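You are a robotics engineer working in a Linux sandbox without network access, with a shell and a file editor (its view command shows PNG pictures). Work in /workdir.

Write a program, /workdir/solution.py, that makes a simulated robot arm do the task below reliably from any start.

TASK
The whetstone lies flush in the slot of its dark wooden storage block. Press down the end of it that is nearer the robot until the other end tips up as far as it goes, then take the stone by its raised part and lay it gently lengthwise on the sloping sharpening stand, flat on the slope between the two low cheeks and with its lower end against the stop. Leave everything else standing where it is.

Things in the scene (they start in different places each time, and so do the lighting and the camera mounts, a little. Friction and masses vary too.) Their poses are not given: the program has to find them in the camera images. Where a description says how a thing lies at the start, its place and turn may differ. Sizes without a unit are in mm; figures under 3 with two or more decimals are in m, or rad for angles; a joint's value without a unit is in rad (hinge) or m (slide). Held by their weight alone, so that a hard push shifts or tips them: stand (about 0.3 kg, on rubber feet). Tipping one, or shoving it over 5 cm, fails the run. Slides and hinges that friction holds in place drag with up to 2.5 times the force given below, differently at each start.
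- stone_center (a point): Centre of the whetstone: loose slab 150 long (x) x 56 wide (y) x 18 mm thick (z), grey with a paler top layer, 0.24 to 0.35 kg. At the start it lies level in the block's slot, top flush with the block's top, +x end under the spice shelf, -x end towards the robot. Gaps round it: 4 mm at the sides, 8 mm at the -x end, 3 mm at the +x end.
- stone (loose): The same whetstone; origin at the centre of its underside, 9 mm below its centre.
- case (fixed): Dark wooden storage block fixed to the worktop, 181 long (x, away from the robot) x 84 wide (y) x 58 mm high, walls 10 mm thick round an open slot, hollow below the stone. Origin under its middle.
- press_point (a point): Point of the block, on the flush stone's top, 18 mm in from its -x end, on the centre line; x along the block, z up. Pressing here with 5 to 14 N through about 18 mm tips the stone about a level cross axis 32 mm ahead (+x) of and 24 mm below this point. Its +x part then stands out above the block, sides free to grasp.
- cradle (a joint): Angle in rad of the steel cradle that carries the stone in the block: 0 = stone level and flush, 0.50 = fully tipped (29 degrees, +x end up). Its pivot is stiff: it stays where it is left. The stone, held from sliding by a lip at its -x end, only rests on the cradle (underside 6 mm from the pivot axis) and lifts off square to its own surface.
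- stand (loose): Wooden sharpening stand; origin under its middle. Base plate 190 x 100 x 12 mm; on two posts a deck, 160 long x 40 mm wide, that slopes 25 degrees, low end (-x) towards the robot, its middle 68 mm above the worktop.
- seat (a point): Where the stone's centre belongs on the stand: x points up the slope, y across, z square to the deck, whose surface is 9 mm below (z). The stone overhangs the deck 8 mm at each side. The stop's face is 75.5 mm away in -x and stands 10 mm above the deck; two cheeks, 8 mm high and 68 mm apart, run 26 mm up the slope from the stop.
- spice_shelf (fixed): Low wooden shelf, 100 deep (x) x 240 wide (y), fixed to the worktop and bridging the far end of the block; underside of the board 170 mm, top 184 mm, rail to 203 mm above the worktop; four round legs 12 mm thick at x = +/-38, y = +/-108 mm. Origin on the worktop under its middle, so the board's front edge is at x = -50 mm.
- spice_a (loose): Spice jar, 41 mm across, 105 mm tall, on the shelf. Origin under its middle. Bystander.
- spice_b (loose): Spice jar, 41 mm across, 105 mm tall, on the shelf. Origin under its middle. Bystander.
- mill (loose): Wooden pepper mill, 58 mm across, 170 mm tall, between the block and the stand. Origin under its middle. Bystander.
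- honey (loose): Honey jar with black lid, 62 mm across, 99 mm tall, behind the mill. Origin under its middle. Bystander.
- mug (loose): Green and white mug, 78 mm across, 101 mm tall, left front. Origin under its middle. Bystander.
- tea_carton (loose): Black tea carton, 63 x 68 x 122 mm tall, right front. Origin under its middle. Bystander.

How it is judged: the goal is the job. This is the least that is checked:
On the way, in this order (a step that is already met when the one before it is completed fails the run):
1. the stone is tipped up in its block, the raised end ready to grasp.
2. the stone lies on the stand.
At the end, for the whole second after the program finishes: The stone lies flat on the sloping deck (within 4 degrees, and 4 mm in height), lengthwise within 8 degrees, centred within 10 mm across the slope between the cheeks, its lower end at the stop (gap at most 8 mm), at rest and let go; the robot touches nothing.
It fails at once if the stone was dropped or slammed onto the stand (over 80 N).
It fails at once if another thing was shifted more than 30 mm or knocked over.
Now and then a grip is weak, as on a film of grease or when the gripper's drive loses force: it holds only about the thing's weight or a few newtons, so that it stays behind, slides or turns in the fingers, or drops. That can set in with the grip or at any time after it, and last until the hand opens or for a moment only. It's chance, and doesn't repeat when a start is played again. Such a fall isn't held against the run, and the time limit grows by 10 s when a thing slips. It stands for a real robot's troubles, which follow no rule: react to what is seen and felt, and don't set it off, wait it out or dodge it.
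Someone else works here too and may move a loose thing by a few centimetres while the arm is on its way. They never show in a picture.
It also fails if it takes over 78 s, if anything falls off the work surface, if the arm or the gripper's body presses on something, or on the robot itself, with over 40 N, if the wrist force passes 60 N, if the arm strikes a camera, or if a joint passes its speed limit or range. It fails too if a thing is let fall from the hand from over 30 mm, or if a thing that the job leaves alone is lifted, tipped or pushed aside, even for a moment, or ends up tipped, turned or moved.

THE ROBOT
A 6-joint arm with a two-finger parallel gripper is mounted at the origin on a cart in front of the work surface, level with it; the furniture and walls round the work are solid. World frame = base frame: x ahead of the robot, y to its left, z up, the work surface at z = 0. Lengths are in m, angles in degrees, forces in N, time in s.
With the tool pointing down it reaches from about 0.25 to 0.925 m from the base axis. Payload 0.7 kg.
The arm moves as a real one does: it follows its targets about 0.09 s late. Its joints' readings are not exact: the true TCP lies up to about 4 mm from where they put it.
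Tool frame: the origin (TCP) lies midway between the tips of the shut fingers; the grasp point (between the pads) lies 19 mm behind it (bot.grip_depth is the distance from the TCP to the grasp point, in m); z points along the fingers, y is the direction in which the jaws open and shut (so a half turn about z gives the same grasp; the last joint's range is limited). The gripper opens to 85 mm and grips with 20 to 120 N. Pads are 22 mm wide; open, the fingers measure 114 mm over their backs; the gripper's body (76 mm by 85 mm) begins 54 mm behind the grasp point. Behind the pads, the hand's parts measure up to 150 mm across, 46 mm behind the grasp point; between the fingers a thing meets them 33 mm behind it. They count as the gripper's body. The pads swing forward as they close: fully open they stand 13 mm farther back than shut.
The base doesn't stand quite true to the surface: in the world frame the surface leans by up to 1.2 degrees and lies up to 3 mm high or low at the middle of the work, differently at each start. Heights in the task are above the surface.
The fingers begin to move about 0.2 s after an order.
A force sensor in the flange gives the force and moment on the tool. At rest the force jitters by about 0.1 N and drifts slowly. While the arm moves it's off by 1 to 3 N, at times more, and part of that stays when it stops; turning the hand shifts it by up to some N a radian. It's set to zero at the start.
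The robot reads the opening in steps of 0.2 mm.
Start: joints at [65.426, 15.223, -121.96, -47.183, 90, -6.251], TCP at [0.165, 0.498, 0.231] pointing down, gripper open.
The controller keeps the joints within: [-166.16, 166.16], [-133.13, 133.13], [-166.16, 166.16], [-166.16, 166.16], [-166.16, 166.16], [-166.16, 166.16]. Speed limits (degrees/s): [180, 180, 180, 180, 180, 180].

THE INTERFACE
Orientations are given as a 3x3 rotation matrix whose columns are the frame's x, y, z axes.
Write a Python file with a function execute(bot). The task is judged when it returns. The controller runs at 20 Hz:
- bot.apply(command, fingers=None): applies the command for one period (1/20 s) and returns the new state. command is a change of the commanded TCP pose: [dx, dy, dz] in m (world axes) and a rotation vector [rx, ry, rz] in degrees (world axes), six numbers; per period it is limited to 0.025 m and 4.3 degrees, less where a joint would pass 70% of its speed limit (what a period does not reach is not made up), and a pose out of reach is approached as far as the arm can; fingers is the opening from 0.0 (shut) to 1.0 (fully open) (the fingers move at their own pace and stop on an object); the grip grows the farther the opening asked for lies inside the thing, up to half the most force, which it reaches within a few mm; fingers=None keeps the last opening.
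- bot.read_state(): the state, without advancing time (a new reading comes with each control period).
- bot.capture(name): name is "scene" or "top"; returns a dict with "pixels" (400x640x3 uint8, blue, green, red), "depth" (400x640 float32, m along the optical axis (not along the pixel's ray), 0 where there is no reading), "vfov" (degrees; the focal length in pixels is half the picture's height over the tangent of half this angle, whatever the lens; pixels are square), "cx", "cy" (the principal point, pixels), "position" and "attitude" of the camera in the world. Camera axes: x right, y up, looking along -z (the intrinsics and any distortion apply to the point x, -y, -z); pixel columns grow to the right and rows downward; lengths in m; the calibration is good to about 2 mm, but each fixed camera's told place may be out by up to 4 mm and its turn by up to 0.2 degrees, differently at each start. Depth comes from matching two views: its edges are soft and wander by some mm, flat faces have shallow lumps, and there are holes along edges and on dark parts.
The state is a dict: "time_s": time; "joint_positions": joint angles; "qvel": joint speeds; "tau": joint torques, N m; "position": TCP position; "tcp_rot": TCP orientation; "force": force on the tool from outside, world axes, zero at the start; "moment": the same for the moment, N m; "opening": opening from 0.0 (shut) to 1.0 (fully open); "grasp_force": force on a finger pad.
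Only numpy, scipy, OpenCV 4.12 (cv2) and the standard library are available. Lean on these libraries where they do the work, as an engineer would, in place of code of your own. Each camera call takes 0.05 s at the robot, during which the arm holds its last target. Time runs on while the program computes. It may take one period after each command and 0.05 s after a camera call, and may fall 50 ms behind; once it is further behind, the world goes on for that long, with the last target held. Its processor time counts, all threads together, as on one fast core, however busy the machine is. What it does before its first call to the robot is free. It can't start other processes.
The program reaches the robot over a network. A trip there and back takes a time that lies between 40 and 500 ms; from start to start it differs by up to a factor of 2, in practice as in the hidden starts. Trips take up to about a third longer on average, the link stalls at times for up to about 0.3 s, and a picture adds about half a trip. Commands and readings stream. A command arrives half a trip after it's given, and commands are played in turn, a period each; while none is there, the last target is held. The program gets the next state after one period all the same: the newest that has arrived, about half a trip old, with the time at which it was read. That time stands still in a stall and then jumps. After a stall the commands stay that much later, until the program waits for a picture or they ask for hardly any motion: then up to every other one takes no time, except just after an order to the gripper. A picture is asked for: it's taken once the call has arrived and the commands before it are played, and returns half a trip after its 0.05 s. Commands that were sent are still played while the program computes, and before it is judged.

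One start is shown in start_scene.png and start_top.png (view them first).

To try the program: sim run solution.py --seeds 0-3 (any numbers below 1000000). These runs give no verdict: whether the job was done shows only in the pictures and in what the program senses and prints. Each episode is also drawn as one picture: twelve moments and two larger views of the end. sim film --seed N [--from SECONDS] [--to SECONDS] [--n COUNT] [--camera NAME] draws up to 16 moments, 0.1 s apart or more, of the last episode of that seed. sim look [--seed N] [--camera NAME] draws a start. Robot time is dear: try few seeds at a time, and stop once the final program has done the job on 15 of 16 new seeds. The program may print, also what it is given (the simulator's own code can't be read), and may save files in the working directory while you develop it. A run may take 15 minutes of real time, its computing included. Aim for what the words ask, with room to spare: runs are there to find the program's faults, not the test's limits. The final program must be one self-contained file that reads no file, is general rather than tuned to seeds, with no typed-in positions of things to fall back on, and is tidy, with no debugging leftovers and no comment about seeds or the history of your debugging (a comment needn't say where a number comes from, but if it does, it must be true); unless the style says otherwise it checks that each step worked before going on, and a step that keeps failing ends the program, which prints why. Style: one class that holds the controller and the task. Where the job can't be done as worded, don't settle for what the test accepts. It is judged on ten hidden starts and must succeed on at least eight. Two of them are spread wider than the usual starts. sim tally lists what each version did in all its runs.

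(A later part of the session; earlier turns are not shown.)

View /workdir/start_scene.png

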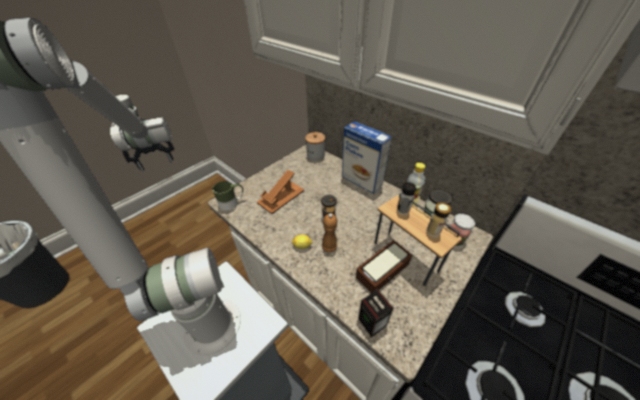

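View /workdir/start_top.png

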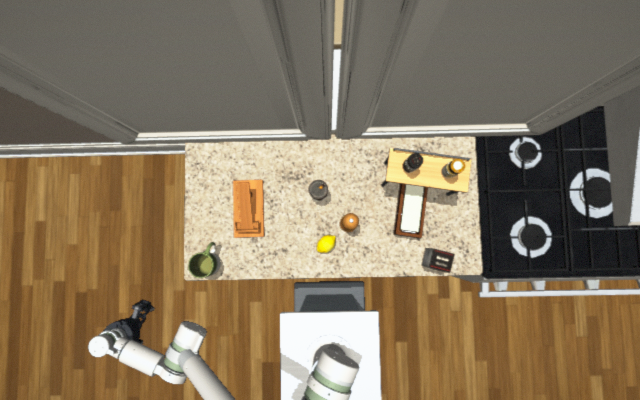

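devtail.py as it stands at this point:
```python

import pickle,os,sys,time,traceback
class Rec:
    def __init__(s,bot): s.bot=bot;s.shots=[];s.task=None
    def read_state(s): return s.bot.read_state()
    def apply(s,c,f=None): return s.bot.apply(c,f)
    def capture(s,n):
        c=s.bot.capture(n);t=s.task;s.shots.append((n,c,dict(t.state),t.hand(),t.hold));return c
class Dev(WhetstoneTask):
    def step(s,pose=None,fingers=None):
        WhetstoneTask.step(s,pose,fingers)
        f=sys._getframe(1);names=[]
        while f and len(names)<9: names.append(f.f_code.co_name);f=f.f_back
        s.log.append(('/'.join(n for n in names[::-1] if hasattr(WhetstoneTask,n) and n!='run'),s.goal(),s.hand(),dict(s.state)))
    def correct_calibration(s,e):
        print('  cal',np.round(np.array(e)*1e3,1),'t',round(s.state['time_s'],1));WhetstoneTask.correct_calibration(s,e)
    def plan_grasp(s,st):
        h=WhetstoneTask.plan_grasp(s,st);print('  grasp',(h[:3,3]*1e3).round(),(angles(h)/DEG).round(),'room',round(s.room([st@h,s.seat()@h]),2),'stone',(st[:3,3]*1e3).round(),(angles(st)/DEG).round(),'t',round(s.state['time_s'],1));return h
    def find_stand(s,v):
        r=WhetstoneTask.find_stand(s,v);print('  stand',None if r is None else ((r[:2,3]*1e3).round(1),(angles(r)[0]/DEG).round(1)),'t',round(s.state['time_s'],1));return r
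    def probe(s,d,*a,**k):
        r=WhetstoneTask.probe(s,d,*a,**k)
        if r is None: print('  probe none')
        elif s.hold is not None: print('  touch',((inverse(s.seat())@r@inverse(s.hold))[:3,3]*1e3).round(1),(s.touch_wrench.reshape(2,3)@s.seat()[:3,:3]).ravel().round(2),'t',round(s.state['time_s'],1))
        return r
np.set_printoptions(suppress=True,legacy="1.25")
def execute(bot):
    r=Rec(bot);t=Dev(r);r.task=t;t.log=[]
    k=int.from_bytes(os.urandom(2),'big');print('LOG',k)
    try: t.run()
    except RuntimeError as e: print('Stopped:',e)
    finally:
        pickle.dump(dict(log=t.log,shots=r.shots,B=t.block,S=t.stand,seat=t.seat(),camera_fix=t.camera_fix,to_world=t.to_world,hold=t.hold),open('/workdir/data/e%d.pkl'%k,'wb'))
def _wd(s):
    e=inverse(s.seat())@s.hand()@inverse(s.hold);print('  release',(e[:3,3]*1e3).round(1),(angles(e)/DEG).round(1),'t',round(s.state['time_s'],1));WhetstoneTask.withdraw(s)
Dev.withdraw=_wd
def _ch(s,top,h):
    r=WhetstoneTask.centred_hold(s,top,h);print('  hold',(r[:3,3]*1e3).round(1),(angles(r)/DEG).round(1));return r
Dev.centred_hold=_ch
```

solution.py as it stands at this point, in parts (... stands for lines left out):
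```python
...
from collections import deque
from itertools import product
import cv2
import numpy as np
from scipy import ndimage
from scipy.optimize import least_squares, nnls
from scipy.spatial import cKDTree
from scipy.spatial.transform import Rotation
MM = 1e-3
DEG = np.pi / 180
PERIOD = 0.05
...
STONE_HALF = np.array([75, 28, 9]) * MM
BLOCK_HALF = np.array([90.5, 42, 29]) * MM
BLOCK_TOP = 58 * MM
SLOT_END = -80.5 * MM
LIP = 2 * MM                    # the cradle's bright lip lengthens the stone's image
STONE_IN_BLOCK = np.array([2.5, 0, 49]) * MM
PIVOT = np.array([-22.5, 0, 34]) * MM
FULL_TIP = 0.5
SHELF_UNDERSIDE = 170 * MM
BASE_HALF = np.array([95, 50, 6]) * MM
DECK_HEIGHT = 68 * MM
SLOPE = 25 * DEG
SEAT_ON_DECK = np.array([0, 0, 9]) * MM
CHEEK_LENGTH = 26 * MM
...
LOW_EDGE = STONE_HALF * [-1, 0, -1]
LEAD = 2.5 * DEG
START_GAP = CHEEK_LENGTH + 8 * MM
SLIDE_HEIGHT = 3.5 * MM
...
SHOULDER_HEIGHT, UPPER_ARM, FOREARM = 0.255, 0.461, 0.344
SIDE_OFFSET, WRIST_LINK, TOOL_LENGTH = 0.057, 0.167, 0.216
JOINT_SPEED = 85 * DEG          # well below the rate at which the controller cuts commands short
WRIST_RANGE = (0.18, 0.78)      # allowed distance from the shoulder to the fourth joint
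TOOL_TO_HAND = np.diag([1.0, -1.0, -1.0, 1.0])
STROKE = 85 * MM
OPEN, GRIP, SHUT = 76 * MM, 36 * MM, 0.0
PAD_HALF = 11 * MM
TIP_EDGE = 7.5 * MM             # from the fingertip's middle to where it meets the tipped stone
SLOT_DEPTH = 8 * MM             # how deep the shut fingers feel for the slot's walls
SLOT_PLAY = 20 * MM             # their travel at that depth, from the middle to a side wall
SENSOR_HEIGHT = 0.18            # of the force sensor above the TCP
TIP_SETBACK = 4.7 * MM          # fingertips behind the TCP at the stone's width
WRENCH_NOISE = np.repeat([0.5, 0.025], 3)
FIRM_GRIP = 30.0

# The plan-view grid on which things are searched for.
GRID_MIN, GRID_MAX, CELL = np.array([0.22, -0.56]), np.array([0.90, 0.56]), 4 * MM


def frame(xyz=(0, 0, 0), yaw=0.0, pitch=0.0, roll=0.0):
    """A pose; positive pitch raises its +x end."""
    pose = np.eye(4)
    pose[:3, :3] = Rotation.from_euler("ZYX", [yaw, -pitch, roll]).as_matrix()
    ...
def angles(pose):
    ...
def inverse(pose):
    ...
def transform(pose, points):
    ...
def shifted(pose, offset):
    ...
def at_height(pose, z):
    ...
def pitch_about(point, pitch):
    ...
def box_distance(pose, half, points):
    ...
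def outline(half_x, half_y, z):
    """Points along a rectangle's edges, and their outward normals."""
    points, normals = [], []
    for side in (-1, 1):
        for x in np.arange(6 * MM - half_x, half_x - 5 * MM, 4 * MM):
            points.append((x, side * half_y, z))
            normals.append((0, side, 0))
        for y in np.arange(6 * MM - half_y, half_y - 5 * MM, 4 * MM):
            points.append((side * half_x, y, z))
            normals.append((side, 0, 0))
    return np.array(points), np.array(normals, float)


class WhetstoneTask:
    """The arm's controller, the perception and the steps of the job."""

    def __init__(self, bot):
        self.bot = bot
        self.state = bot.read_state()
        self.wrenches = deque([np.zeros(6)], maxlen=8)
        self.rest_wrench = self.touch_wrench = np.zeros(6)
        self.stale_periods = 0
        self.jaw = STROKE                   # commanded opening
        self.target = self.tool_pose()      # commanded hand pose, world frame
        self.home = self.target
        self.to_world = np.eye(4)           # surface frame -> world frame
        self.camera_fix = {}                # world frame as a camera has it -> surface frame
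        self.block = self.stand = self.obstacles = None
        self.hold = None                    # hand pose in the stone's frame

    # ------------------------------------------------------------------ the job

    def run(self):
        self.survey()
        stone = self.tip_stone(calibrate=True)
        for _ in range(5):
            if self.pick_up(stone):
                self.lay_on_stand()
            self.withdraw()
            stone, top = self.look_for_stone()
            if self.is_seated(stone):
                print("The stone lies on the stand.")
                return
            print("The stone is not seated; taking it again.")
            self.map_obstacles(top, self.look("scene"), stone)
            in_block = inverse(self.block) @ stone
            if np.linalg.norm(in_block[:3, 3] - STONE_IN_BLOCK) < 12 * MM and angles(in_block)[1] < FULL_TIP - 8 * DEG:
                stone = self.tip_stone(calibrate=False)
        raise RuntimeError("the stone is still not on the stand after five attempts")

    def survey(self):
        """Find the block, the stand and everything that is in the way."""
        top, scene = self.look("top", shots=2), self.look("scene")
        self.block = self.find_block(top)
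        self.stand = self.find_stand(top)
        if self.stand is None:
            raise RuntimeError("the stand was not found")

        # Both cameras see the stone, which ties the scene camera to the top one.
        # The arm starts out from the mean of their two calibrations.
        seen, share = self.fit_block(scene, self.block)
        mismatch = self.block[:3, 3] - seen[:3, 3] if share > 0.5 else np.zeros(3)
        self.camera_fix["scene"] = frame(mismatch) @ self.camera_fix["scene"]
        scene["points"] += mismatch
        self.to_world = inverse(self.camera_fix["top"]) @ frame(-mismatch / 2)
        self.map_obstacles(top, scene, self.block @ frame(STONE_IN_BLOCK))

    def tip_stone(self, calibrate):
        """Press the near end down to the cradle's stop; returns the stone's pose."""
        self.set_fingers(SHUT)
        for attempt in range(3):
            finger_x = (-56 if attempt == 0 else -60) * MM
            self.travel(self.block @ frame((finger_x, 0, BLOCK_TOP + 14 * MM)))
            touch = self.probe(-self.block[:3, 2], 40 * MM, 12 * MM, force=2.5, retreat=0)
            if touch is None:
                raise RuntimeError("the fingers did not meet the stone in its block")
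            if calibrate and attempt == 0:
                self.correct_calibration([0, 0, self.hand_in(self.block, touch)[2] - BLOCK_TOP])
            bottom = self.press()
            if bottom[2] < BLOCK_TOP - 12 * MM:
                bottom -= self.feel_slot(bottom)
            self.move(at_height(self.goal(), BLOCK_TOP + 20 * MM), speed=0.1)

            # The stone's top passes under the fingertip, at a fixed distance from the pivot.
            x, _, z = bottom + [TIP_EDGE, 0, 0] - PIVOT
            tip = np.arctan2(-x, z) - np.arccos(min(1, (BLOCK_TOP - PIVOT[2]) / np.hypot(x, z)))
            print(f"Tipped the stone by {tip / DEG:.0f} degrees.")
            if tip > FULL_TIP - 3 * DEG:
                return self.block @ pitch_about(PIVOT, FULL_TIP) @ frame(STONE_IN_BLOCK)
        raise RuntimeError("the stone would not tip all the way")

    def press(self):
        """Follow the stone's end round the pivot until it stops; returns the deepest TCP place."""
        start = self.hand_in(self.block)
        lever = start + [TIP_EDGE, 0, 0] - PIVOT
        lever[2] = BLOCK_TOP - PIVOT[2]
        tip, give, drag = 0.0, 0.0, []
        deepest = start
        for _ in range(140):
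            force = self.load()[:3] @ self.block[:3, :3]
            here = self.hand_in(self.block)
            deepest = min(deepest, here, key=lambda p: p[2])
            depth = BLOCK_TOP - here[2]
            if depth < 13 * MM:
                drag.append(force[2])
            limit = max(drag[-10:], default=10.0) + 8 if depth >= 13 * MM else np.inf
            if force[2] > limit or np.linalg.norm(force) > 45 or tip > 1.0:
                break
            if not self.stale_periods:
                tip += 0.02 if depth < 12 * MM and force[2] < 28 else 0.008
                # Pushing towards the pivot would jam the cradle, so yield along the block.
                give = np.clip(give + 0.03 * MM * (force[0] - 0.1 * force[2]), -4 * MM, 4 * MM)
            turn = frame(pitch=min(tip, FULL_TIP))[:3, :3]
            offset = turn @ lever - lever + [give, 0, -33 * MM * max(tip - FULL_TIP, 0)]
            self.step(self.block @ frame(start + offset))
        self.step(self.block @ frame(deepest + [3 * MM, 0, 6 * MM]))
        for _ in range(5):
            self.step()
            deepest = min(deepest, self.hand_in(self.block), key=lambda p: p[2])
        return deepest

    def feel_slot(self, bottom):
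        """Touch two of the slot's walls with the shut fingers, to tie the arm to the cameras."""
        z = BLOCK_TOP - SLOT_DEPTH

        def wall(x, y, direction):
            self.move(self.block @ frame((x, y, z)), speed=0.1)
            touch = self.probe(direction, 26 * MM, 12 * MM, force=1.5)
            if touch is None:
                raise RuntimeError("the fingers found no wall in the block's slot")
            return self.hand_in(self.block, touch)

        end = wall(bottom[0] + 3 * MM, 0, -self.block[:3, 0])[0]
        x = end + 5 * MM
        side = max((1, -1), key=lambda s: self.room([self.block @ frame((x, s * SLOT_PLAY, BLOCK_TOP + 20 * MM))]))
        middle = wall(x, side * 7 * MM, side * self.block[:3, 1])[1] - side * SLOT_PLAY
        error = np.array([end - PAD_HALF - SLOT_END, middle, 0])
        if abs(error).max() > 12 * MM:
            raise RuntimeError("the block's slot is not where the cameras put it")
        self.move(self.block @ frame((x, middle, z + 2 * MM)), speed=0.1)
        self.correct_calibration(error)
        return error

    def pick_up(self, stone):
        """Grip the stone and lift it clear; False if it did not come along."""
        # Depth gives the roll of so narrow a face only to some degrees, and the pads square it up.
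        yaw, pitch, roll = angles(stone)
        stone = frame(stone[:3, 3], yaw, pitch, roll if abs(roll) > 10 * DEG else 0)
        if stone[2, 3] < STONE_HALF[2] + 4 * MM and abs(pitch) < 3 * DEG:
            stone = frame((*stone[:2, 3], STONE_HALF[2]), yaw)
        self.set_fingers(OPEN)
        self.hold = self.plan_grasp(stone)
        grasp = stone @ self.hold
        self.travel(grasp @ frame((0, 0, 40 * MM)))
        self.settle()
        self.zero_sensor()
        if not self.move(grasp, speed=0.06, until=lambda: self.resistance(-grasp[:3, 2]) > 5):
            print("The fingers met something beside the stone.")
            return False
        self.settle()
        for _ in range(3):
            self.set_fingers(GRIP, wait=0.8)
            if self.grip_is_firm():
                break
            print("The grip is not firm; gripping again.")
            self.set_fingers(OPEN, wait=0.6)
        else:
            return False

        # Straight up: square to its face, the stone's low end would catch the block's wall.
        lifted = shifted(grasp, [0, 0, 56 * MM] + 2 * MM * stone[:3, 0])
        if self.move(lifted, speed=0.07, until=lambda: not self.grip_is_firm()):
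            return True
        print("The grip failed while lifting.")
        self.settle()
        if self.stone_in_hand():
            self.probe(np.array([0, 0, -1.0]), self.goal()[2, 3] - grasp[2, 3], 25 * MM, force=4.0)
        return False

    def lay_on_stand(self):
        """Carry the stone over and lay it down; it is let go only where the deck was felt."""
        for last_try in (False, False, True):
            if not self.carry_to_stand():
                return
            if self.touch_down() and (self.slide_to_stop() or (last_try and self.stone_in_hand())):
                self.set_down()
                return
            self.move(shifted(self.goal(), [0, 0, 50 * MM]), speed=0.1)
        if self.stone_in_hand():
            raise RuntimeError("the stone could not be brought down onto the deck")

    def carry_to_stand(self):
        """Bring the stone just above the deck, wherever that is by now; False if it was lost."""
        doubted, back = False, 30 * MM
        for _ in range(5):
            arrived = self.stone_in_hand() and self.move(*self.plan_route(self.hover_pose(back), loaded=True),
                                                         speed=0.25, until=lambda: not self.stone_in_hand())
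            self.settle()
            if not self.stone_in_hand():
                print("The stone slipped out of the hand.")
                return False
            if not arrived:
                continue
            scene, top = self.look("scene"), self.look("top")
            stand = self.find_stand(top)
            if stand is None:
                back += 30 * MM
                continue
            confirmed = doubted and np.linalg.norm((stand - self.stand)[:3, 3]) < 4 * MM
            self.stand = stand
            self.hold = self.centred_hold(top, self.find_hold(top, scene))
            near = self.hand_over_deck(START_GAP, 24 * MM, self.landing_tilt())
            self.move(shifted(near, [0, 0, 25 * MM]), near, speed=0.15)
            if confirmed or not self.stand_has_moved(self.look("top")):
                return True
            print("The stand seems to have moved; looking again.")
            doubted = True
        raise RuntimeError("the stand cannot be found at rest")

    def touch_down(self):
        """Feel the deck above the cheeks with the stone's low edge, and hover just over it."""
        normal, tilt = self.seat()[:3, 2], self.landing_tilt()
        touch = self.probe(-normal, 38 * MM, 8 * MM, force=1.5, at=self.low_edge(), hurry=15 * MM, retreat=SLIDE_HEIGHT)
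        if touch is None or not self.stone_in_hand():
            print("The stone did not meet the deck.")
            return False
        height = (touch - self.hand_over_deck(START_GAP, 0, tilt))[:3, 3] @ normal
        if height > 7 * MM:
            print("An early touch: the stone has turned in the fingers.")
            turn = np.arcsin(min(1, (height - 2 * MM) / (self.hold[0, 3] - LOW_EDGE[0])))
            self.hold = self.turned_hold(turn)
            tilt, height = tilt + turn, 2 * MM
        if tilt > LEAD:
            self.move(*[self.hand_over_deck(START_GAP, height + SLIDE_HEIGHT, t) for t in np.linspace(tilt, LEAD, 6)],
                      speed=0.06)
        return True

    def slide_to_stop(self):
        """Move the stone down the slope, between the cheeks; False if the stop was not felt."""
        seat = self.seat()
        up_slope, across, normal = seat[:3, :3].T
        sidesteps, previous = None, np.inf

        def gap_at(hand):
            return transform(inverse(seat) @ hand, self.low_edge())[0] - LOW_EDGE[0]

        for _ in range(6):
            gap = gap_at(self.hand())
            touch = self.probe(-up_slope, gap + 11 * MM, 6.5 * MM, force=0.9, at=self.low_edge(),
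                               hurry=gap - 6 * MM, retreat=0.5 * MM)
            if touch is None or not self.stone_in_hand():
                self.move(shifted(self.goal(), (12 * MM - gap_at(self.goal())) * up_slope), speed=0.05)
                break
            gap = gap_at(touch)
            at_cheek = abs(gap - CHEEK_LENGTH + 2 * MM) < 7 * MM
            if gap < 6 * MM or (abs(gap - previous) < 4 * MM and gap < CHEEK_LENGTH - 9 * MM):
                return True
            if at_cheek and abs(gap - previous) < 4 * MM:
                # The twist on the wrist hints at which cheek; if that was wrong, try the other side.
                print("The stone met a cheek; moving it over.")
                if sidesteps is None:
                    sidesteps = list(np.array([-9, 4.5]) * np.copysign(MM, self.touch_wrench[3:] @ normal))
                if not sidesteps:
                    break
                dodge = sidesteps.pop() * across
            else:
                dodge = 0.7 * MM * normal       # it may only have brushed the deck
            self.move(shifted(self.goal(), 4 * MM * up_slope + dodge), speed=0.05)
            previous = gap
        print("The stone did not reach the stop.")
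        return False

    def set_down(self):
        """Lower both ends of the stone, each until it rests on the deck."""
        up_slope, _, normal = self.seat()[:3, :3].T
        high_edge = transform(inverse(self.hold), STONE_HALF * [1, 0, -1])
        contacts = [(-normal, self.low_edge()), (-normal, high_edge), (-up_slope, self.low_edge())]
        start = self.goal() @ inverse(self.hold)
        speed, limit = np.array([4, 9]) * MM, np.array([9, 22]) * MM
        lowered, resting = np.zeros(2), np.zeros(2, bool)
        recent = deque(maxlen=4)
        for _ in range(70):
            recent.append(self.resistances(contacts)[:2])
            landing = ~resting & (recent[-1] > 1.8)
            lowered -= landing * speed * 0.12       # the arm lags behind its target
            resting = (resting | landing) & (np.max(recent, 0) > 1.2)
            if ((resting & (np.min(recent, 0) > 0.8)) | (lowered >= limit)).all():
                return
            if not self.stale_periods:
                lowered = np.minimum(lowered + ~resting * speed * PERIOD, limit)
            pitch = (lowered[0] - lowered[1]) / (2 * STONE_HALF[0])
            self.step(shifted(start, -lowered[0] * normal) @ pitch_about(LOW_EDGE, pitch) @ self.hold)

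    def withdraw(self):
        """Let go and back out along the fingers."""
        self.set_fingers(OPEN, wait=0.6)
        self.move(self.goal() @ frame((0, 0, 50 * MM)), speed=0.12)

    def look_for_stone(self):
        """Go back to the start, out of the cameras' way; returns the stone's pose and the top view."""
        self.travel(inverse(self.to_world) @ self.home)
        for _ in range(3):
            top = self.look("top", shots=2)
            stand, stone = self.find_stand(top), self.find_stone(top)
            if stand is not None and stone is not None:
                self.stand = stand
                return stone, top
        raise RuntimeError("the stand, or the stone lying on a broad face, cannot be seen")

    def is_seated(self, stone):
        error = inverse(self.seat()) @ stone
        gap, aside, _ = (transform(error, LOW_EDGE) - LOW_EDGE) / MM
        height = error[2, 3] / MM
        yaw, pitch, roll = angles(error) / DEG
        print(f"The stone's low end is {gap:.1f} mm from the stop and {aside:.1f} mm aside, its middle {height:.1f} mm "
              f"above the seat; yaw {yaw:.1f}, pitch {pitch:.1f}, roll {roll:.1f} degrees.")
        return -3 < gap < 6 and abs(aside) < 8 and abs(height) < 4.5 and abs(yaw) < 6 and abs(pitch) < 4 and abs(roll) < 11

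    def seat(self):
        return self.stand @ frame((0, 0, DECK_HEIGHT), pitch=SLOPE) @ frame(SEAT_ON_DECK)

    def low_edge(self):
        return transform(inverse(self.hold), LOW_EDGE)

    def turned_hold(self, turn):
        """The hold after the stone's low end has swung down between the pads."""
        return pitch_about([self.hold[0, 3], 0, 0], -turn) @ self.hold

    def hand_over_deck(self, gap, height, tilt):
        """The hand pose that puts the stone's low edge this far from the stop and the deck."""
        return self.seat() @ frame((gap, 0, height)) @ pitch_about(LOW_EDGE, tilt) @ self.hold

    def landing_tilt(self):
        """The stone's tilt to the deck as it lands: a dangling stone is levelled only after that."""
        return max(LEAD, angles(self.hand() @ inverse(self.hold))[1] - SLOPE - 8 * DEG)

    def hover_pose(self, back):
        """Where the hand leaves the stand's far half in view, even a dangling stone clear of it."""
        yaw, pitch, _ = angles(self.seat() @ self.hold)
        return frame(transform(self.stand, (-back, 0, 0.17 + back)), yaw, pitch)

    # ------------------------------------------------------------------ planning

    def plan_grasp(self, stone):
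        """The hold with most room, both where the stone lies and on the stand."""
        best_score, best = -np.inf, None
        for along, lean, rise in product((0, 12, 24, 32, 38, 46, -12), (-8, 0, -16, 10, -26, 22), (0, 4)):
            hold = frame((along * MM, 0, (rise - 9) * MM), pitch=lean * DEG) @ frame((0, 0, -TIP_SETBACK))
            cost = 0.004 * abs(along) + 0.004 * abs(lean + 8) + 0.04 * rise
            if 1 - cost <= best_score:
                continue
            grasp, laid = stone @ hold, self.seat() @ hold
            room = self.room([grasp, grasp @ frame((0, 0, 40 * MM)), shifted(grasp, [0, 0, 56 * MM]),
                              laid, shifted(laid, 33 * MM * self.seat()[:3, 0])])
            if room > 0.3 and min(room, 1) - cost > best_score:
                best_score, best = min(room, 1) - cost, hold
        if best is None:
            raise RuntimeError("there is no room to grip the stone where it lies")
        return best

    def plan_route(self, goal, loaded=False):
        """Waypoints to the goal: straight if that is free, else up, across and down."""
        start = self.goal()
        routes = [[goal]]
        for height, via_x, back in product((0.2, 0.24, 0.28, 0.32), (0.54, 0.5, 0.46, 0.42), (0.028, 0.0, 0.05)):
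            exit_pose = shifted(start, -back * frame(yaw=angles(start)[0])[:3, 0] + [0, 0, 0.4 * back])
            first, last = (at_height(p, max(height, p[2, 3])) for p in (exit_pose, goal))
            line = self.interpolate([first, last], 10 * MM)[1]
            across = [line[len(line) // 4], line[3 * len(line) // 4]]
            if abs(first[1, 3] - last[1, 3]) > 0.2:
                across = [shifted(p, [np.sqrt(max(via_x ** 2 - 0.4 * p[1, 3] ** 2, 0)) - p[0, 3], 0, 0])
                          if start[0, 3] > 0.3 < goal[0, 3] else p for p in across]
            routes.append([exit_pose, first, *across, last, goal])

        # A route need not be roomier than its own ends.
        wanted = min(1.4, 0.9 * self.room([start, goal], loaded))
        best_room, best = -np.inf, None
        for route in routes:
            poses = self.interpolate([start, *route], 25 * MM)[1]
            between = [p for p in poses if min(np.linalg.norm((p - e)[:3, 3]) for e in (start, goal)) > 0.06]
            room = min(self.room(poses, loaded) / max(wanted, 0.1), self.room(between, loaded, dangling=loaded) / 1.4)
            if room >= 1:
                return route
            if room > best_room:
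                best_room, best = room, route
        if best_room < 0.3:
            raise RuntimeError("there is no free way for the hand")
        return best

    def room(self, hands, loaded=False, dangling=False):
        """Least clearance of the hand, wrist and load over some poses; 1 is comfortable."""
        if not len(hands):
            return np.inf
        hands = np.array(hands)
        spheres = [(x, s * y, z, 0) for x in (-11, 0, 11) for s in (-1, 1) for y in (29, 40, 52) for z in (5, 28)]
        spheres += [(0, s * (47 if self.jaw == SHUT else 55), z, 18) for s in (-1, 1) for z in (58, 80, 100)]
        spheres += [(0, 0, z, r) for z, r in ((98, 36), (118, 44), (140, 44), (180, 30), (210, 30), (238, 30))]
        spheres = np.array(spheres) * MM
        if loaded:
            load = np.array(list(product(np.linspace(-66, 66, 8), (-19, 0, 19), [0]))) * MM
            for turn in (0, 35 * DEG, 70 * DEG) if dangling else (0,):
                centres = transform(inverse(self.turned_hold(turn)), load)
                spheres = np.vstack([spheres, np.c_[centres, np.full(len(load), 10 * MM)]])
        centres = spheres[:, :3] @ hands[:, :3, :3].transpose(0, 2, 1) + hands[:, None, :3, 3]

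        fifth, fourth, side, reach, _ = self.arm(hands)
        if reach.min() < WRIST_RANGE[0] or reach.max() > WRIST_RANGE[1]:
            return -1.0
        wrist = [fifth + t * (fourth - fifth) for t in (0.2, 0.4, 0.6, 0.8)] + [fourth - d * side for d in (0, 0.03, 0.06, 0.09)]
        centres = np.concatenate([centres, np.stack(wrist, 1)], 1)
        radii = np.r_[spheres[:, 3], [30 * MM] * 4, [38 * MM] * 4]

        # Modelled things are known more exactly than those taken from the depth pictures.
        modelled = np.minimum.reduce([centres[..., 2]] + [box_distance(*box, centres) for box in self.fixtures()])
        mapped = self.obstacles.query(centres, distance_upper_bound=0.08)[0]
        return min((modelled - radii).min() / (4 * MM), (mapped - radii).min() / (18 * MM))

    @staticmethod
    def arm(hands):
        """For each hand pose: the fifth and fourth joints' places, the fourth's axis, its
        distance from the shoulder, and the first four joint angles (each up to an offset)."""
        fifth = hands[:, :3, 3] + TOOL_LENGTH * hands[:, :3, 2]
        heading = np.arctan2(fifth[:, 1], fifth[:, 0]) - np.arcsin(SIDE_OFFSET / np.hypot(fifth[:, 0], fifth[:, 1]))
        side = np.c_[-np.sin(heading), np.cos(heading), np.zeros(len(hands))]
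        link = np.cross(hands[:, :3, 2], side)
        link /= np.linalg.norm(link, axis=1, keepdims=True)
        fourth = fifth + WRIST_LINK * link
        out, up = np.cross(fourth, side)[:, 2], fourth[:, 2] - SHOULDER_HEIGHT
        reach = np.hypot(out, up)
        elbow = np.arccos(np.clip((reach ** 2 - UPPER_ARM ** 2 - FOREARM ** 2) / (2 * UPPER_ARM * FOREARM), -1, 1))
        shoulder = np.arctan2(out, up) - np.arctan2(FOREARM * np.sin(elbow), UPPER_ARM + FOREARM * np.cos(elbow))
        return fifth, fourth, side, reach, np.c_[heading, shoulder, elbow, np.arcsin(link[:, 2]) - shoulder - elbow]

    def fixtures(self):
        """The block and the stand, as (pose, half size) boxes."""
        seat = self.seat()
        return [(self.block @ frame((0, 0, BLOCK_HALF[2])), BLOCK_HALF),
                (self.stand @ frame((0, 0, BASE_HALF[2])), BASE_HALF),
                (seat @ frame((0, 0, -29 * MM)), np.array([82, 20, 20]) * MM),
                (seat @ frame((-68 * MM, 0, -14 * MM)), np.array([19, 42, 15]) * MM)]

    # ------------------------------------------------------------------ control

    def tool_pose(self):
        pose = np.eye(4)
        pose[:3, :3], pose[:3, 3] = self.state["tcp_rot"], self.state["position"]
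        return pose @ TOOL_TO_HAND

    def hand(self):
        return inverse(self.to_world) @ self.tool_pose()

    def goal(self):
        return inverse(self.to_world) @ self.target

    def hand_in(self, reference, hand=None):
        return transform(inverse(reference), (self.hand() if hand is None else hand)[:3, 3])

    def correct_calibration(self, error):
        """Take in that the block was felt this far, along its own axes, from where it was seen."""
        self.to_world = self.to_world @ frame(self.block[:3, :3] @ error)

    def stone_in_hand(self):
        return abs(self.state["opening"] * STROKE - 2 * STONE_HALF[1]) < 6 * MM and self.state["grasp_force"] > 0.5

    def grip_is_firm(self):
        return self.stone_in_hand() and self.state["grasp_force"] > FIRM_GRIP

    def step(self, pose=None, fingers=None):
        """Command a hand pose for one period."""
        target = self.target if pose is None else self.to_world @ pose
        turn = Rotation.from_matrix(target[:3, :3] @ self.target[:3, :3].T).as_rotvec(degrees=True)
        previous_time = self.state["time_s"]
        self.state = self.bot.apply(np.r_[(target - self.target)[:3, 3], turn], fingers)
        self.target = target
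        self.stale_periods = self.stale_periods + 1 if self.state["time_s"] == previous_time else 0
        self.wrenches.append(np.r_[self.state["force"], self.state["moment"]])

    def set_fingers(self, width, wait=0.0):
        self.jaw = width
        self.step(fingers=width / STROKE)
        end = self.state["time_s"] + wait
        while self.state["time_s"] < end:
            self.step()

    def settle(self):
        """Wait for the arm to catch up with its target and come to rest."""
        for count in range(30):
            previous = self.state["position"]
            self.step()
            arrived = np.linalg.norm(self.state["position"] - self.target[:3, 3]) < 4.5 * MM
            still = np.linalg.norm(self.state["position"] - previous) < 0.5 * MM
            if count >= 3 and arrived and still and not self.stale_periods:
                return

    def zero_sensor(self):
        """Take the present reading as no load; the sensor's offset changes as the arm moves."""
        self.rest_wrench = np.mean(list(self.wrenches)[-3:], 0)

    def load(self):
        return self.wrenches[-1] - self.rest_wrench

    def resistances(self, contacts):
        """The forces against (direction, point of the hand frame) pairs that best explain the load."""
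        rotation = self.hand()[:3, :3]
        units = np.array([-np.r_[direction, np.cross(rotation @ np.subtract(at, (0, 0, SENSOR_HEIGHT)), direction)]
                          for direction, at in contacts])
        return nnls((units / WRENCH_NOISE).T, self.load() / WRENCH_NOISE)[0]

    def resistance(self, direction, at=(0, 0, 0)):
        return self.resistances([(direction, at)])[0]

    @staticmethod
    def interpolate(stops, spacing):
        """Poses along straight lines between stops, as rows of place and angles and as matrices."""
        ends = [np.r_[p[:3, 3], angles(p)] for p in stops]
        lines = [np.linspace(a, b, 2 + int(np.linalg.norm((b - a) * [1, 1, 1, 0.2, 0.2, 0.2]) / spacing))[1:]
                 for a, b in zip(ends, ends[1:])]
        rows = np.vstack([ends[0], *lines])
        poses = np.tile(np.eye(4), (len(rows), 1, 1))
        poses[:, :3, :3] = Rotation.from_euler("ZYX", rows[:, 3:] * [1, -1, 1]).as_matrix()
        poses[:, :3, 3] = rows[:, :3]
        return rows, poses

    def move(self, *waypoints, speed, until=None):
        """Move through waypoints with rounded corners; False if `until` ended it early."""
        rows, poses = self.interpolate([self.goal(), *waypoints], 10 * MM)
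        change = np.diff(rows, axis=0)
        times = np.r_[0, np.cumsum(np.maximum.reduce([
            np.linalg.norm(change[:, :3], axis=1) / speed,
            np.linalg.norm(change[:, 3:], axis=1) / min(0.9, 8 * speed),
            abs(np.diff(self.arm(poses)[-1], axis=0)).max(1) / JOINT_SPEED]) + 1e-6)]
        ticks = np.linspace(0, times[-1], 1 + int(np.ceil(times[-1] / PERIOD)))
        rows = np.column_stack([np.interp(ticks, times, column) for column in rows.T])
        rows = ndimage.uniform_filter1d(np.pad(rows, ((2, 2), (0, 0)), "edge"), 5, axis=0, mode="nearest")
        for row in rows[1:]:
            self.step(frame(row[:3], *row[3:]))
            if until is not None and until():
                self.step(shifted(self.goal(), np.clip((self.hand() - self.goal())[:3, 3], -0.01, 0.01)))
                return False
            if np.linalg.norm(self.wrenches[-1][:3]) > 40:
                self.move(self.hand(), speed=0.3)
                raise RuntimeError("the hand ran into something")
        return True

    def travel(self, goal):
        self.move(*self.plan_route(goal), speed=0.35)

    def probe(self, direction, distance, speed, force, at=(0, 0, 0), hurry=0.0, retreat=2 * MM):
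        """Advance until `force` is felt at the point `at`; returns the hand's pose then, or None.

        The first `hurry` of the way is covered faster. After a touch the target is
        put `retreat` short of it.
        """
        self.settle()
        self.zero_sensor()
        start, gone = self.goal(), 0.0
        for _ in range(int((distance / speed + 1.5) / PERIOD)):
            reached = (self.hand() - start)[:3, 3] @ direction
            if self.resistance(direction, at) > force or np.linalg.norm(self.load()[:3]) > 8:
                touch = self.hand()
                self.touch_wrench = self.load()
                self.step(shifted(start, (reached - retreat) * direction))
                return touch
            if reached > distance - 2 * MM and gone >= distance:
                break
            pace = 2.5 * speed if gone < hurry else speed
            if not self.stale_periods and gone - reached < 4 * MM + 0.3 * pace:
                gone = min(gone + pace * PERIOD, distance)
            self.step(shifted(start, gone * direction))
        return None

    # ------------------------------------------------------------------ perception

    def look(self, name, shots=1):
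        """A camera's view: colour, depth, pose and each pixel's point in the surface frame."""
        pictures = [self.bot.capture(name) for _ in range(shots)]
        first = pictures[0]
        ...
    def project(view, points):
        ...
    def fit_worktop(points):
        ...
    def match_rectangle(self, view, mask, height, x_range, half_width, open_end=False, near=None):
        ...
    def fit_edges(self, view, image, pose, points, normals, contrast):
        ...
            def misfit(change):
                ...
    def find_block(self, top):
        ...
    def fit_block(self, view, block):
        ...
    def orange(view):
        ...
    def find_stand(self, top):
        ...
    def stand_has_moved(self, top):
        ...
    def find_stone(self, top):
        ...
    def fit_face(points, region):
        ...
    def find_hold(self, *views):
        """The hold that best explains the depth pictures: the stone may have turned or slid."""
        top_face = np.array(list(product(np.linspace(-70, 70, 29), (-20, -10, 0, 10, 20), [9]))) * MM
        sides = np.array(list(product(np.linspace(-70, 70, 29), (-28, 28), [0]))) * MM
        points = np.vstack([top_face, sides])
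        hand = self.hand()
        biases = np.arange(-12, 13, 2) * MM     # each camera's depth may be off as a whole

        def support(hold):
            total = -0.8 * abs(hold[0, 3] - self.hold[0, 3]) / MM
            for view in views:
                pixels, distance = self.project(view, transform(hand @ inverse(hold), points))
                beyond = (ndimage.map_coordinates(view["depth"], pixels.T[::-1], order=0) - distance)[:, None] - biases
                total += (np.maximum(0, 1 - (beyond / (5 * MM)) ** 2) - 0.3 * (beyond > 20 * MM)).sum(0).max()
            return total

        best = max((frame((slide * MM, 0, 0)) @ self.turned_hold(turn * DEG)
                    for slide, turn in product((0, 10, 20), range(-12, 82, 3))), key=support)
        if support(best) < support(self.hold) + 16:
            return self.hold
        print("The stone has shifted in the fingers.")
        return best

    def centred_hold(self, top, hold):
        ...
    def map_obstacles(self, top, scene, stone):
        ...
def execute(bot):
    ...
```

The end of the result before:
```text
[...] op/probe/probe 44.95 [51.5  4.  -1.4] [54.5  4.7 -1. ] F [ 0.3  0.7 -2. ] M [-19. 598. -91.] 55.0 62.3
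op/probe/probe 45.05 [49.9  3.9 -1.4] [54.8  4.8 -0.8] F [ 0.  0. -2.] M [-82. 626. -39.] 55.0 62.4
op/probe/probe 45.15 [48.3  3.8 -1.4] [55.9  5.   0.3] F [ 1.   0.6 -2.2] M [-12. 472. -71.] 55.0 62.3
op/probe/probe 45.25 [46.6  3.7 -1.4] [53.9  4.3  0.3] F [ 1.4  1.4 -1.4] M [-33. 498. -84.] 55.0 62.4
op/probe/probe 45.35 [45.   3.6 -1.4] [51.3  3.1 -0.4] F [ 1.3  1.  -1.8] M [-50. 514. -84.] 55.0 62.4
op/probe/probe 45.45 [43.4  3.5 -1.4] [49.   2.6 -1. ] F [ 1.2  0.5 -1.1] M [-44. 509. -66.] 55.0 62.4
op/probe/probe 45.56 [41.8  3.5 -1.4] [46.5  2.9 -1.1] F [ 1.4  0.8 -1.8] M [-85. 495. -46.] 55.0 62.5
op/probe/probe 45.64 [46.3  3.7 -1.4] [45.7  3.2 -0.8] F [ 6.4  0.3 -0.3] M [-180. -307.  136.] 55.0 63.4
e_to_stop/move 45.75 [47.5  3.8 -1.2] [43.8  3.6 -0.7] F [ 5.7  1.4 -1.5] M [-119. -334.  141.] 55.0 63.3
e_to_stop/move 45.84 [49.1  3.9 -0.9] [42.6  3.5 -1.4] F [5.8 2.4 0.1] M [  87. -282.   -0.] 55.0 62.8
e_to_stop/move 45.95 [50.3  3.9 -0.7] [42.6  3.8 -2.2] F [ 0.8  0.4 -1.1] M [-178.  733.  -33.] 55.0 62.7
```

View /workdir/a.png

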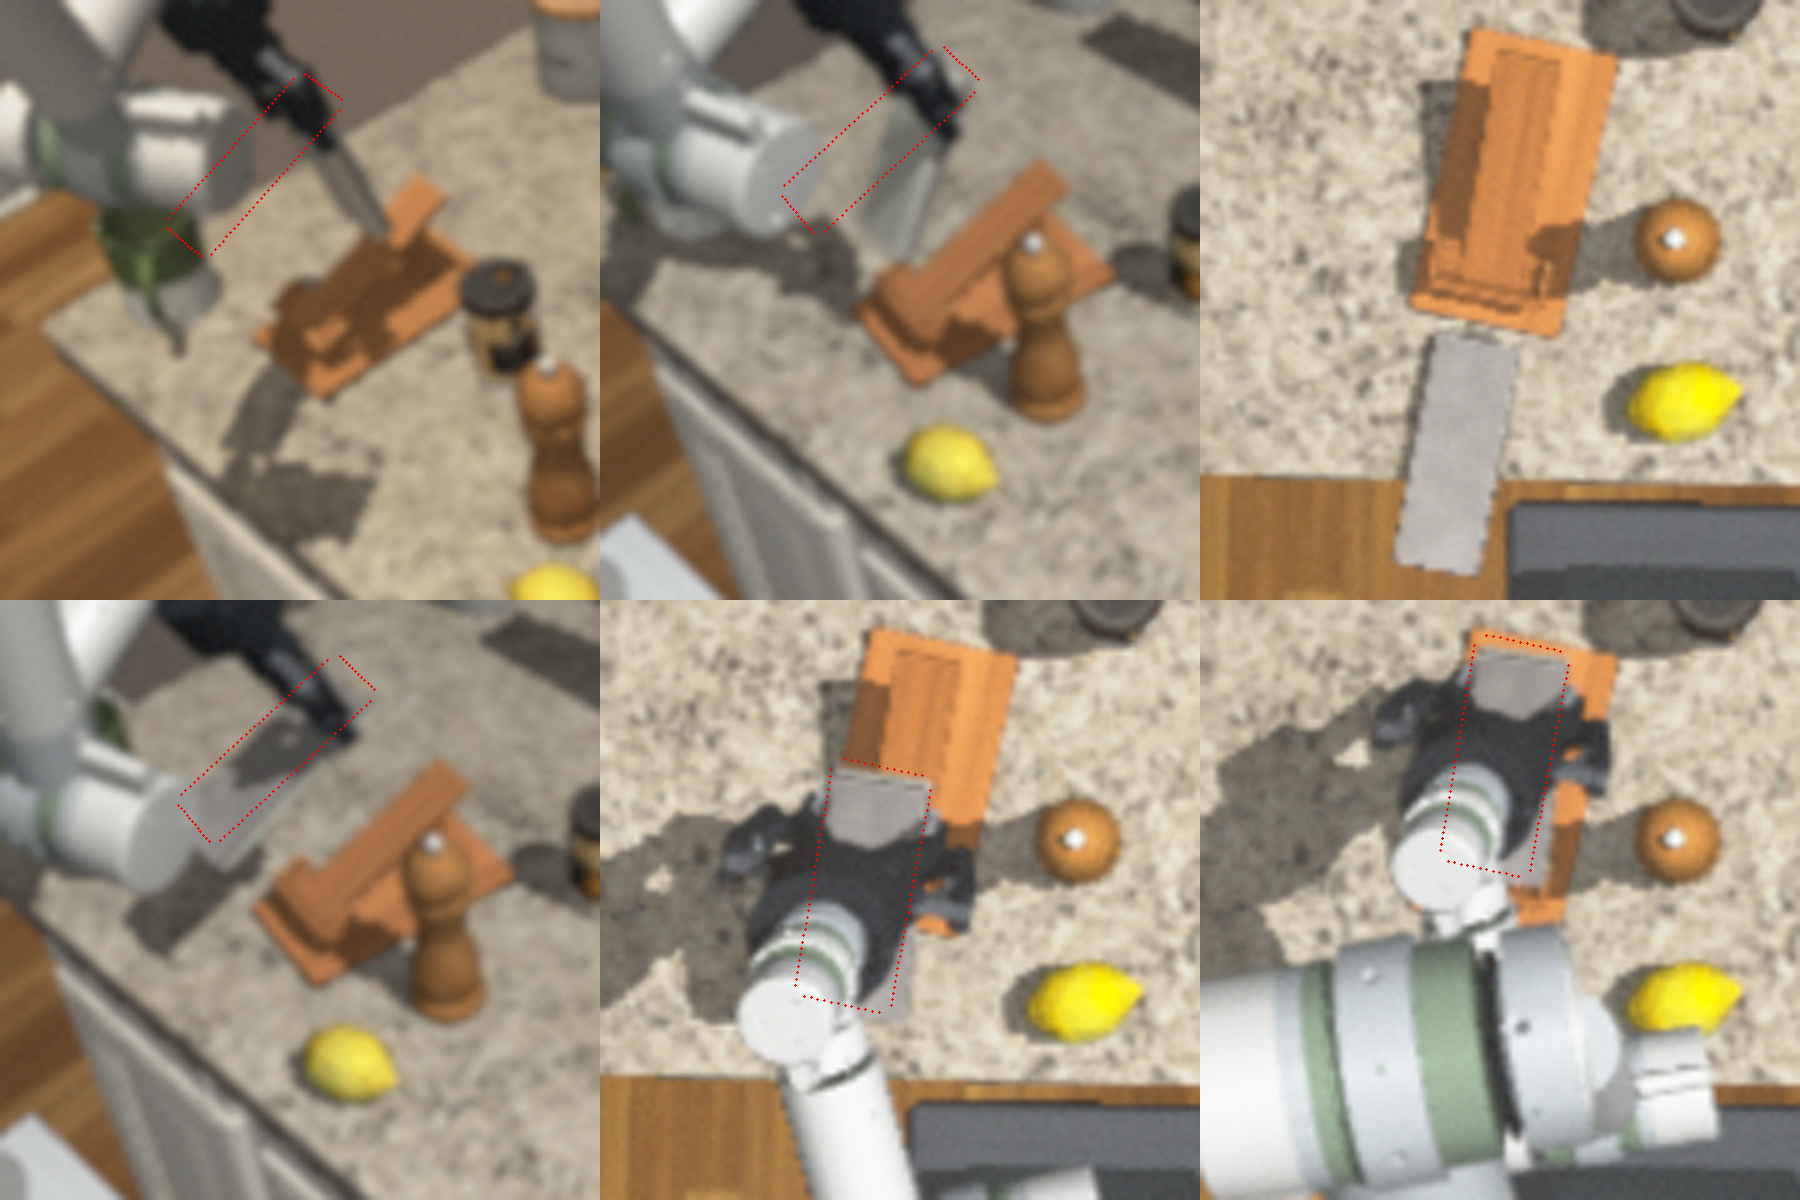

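```bash
cd /workdir; python3 - <<'E'
exec(open('ed.py').read())
rep("np.array([0.22, -0.56])","np.array([0.18, -0.56])")
rep("for last_try in (False, False, True):","for last_try in (False, True):")
span("            self.move(shifted(near, [0, 0, 25","            if confirmed or",'''            self.zero_sensor()
            if not self.move(shifted(near, [0, 0, 20 * MM]), near, speed=0.11,
                             until=lambda: np.linalg.norm(self.load()[:3]) > 5):
                print("The stone met the stand early; looking again.")
                self.move(shifted(self.goal(), [0, 0, 40 * MM]), speed=0.15)
                continue
''')
rep('''            self.move(*[self.hand_over_deck(START_GAP, height + SLIDE_HEIGHT, t) for t in np.linspace(tilt, LEAD, 6)],
                      speed=0.06)
''','''            levelling = [self.hand_over_deck(START_GAP, height + SLIDE_HEIGHT, t) for t in np.linspace(tilt, LEAD, 6)]
            if self.room(levelling) < 0:
                raise RuntimeError("the stone has swung too far to be levelled on the stand")
            self.move(*levelling, speed=0.06)
''')
span("        sidesteps, previous = None","        def gap_at",'''        edge, sideways = self.low_edge(), np.array([0, STONE_HALF[1], 0])
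        contacts = [(-up_slope, edge + sideways), (-up_slope, edge - sideways),
                    (across, edge), (-across, edge), (-normal, edge)]

''')
rep("transform(inverse(seat) @ hand, self.low_edge())","transform(inverse(seat) @ hand, edge)")
span("        for _ in range(6):\n            gap = gap_at",'        print("The stone did not reach','''        previous = np.inf
        for _ in range(4):
            gap = gap_at(self.hand())
            touch = self.probe(-up_slope, gap + 12 * MM, 6.5 * MM, force=0.9, at=edge, hurry=gap - 6 * MM, retreat=0.5 * MM)
            if touch is None or not self.stone_in_hand():
                self.move(shifted(self.goal(), (12 * MM - gap_at(self.goal())) * up_slope), speed=0.05)
                break
            gap = gap_at(touch)
            if gap < 7 * MM or (gap < CHEEK_LENGTH - 9 * MM and previous - gap < 5 * MM):
                return True
            self.step()
            left, right = self.resistances(contacts)[:2]
            if gap > CHEEK_LENGTH - 12 * MM and abs(left - right) > 1.0:
                print("The stone met a cheek; moving it over.")
                dodge = np.copysign(4 * MM, right - left) * across
            else:
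                dodge = 0.7 * MM * normal       # it may only have brushed the deck
            self.move(shifted(self.goal(), 5 * MM * up_slope + dodge), speed=0.05)
            previous = gap
''')
rep("product((0, 10, 20), range(-12, 82, 3))","product((0, 10, 20, 30), range(-12, 100, 3))")
rep("0.17 + back","0.18 + back")
span("            if np.linalg.norm(self.wrenches[-1][:3]) > 40",'                raise RuntimeError("the hand ran','''            if np.linalg.norm(self.wrenches[-1][:3]) > limit:
                self.step(self.hand())
''')
rep("        for row in rows[1:]:\n","        limit = np.linalg.norm(self.wrenches[-1][:3]) + 25\n        for row in rows[1:]:\n")
rep('''                self.touch_wrench = self.load()
                self.step(shifted(start, (reached - retreat) * direction))
''','''                self.step(shifted(start, (reached - retreat) * direction))
                if retreat > 1 * MM:
                    self.come_off(direction, at, force)
''')
rep("self.rest_wrench = self.touch_wrench = np.zeros(6)","self.rest_wrench = np.zeros(6)")
rep('''    # ------------------------------------------------------------------ perception''','''    def come_off(self, direction, at, force):
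        """Wait for a contact to end: friction in the joints delays a small retreat."""
        for count in range(16):
            self.step()
            if count >= 4 and self.resistance(direction, at) < force / 2:
                return

    # ------------------------------------------------------------------ perception''')
save()
E
sed -i 's/(s.touch_wrench.reshape/(s.load().reshape/' devtail.py
python3 - <<'E'
import pickle,numpy as np
for k in (60694,51289,49963,40213,45333,18109,27050):
    L=pickle.load(open('/workdir/data/e%s.pkl'%k,'rb'))['log'];F=np.array([l[3]['force'] for l in L]);i=np.linalg.norm(F,axis=1).argmax()
    P=[j for j,l in enumerate(L) if l[0].endswith('press')]
    print(k,L[i][0],F[i].round(1),'press Fz',(F[P,2]-F[P[0]-8,2])[::3].round())
E
```

```text
60694 tip_stone/press [-15.3   3.6  33.6] press Fz [10. 12. 11.  9. 14. 17. 16. 14. 11. 10. 11. 29. 32.]
51289 withdraw/set_fingers [-16.5   2.2  34.7] press Fz [ 13.   8.   3.  10.  11.  11.  10.   9.   9.  10.  10.   9.   8.   9.
  11.  17.  21. -13.]
49963 tip_stone/press [-9.1 -5.7 32.6] press Fz [  4.   8.   4.   8.   9.   9.   9.   8.   8.  14.  18.  18.  20.  21.
  21.  23.  24.  24.  24.  31. -12.]
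40213 withdraw/set_fingers [-21.4 -10.   29.2] press Fz [15. 14.  5. 11. 14. 15. 14. 12. 13. 12. 12. 11. 14. 14. 18. 21. 24. 28.
 -1.]
45333 tip_stone/press [-15.   -4.   30.2] press Fz [13. 12. 11.  9. 14. 17. 16. 13. 12. 10. 12. 28.  5.]
18109 tip_stone/press [-13.6  -5.3  30.4] press Fz [16. 12.  7. 15. 20. 20. 18. 15. 13. 13. 23. 29.  0.]
27050 tip_stone/press [-7.2  2.5 33.1] press Fz [17. 17.  7. 13. 20. 21. 20. 18. 16. 15. 16. 24. 30. -1.]
```

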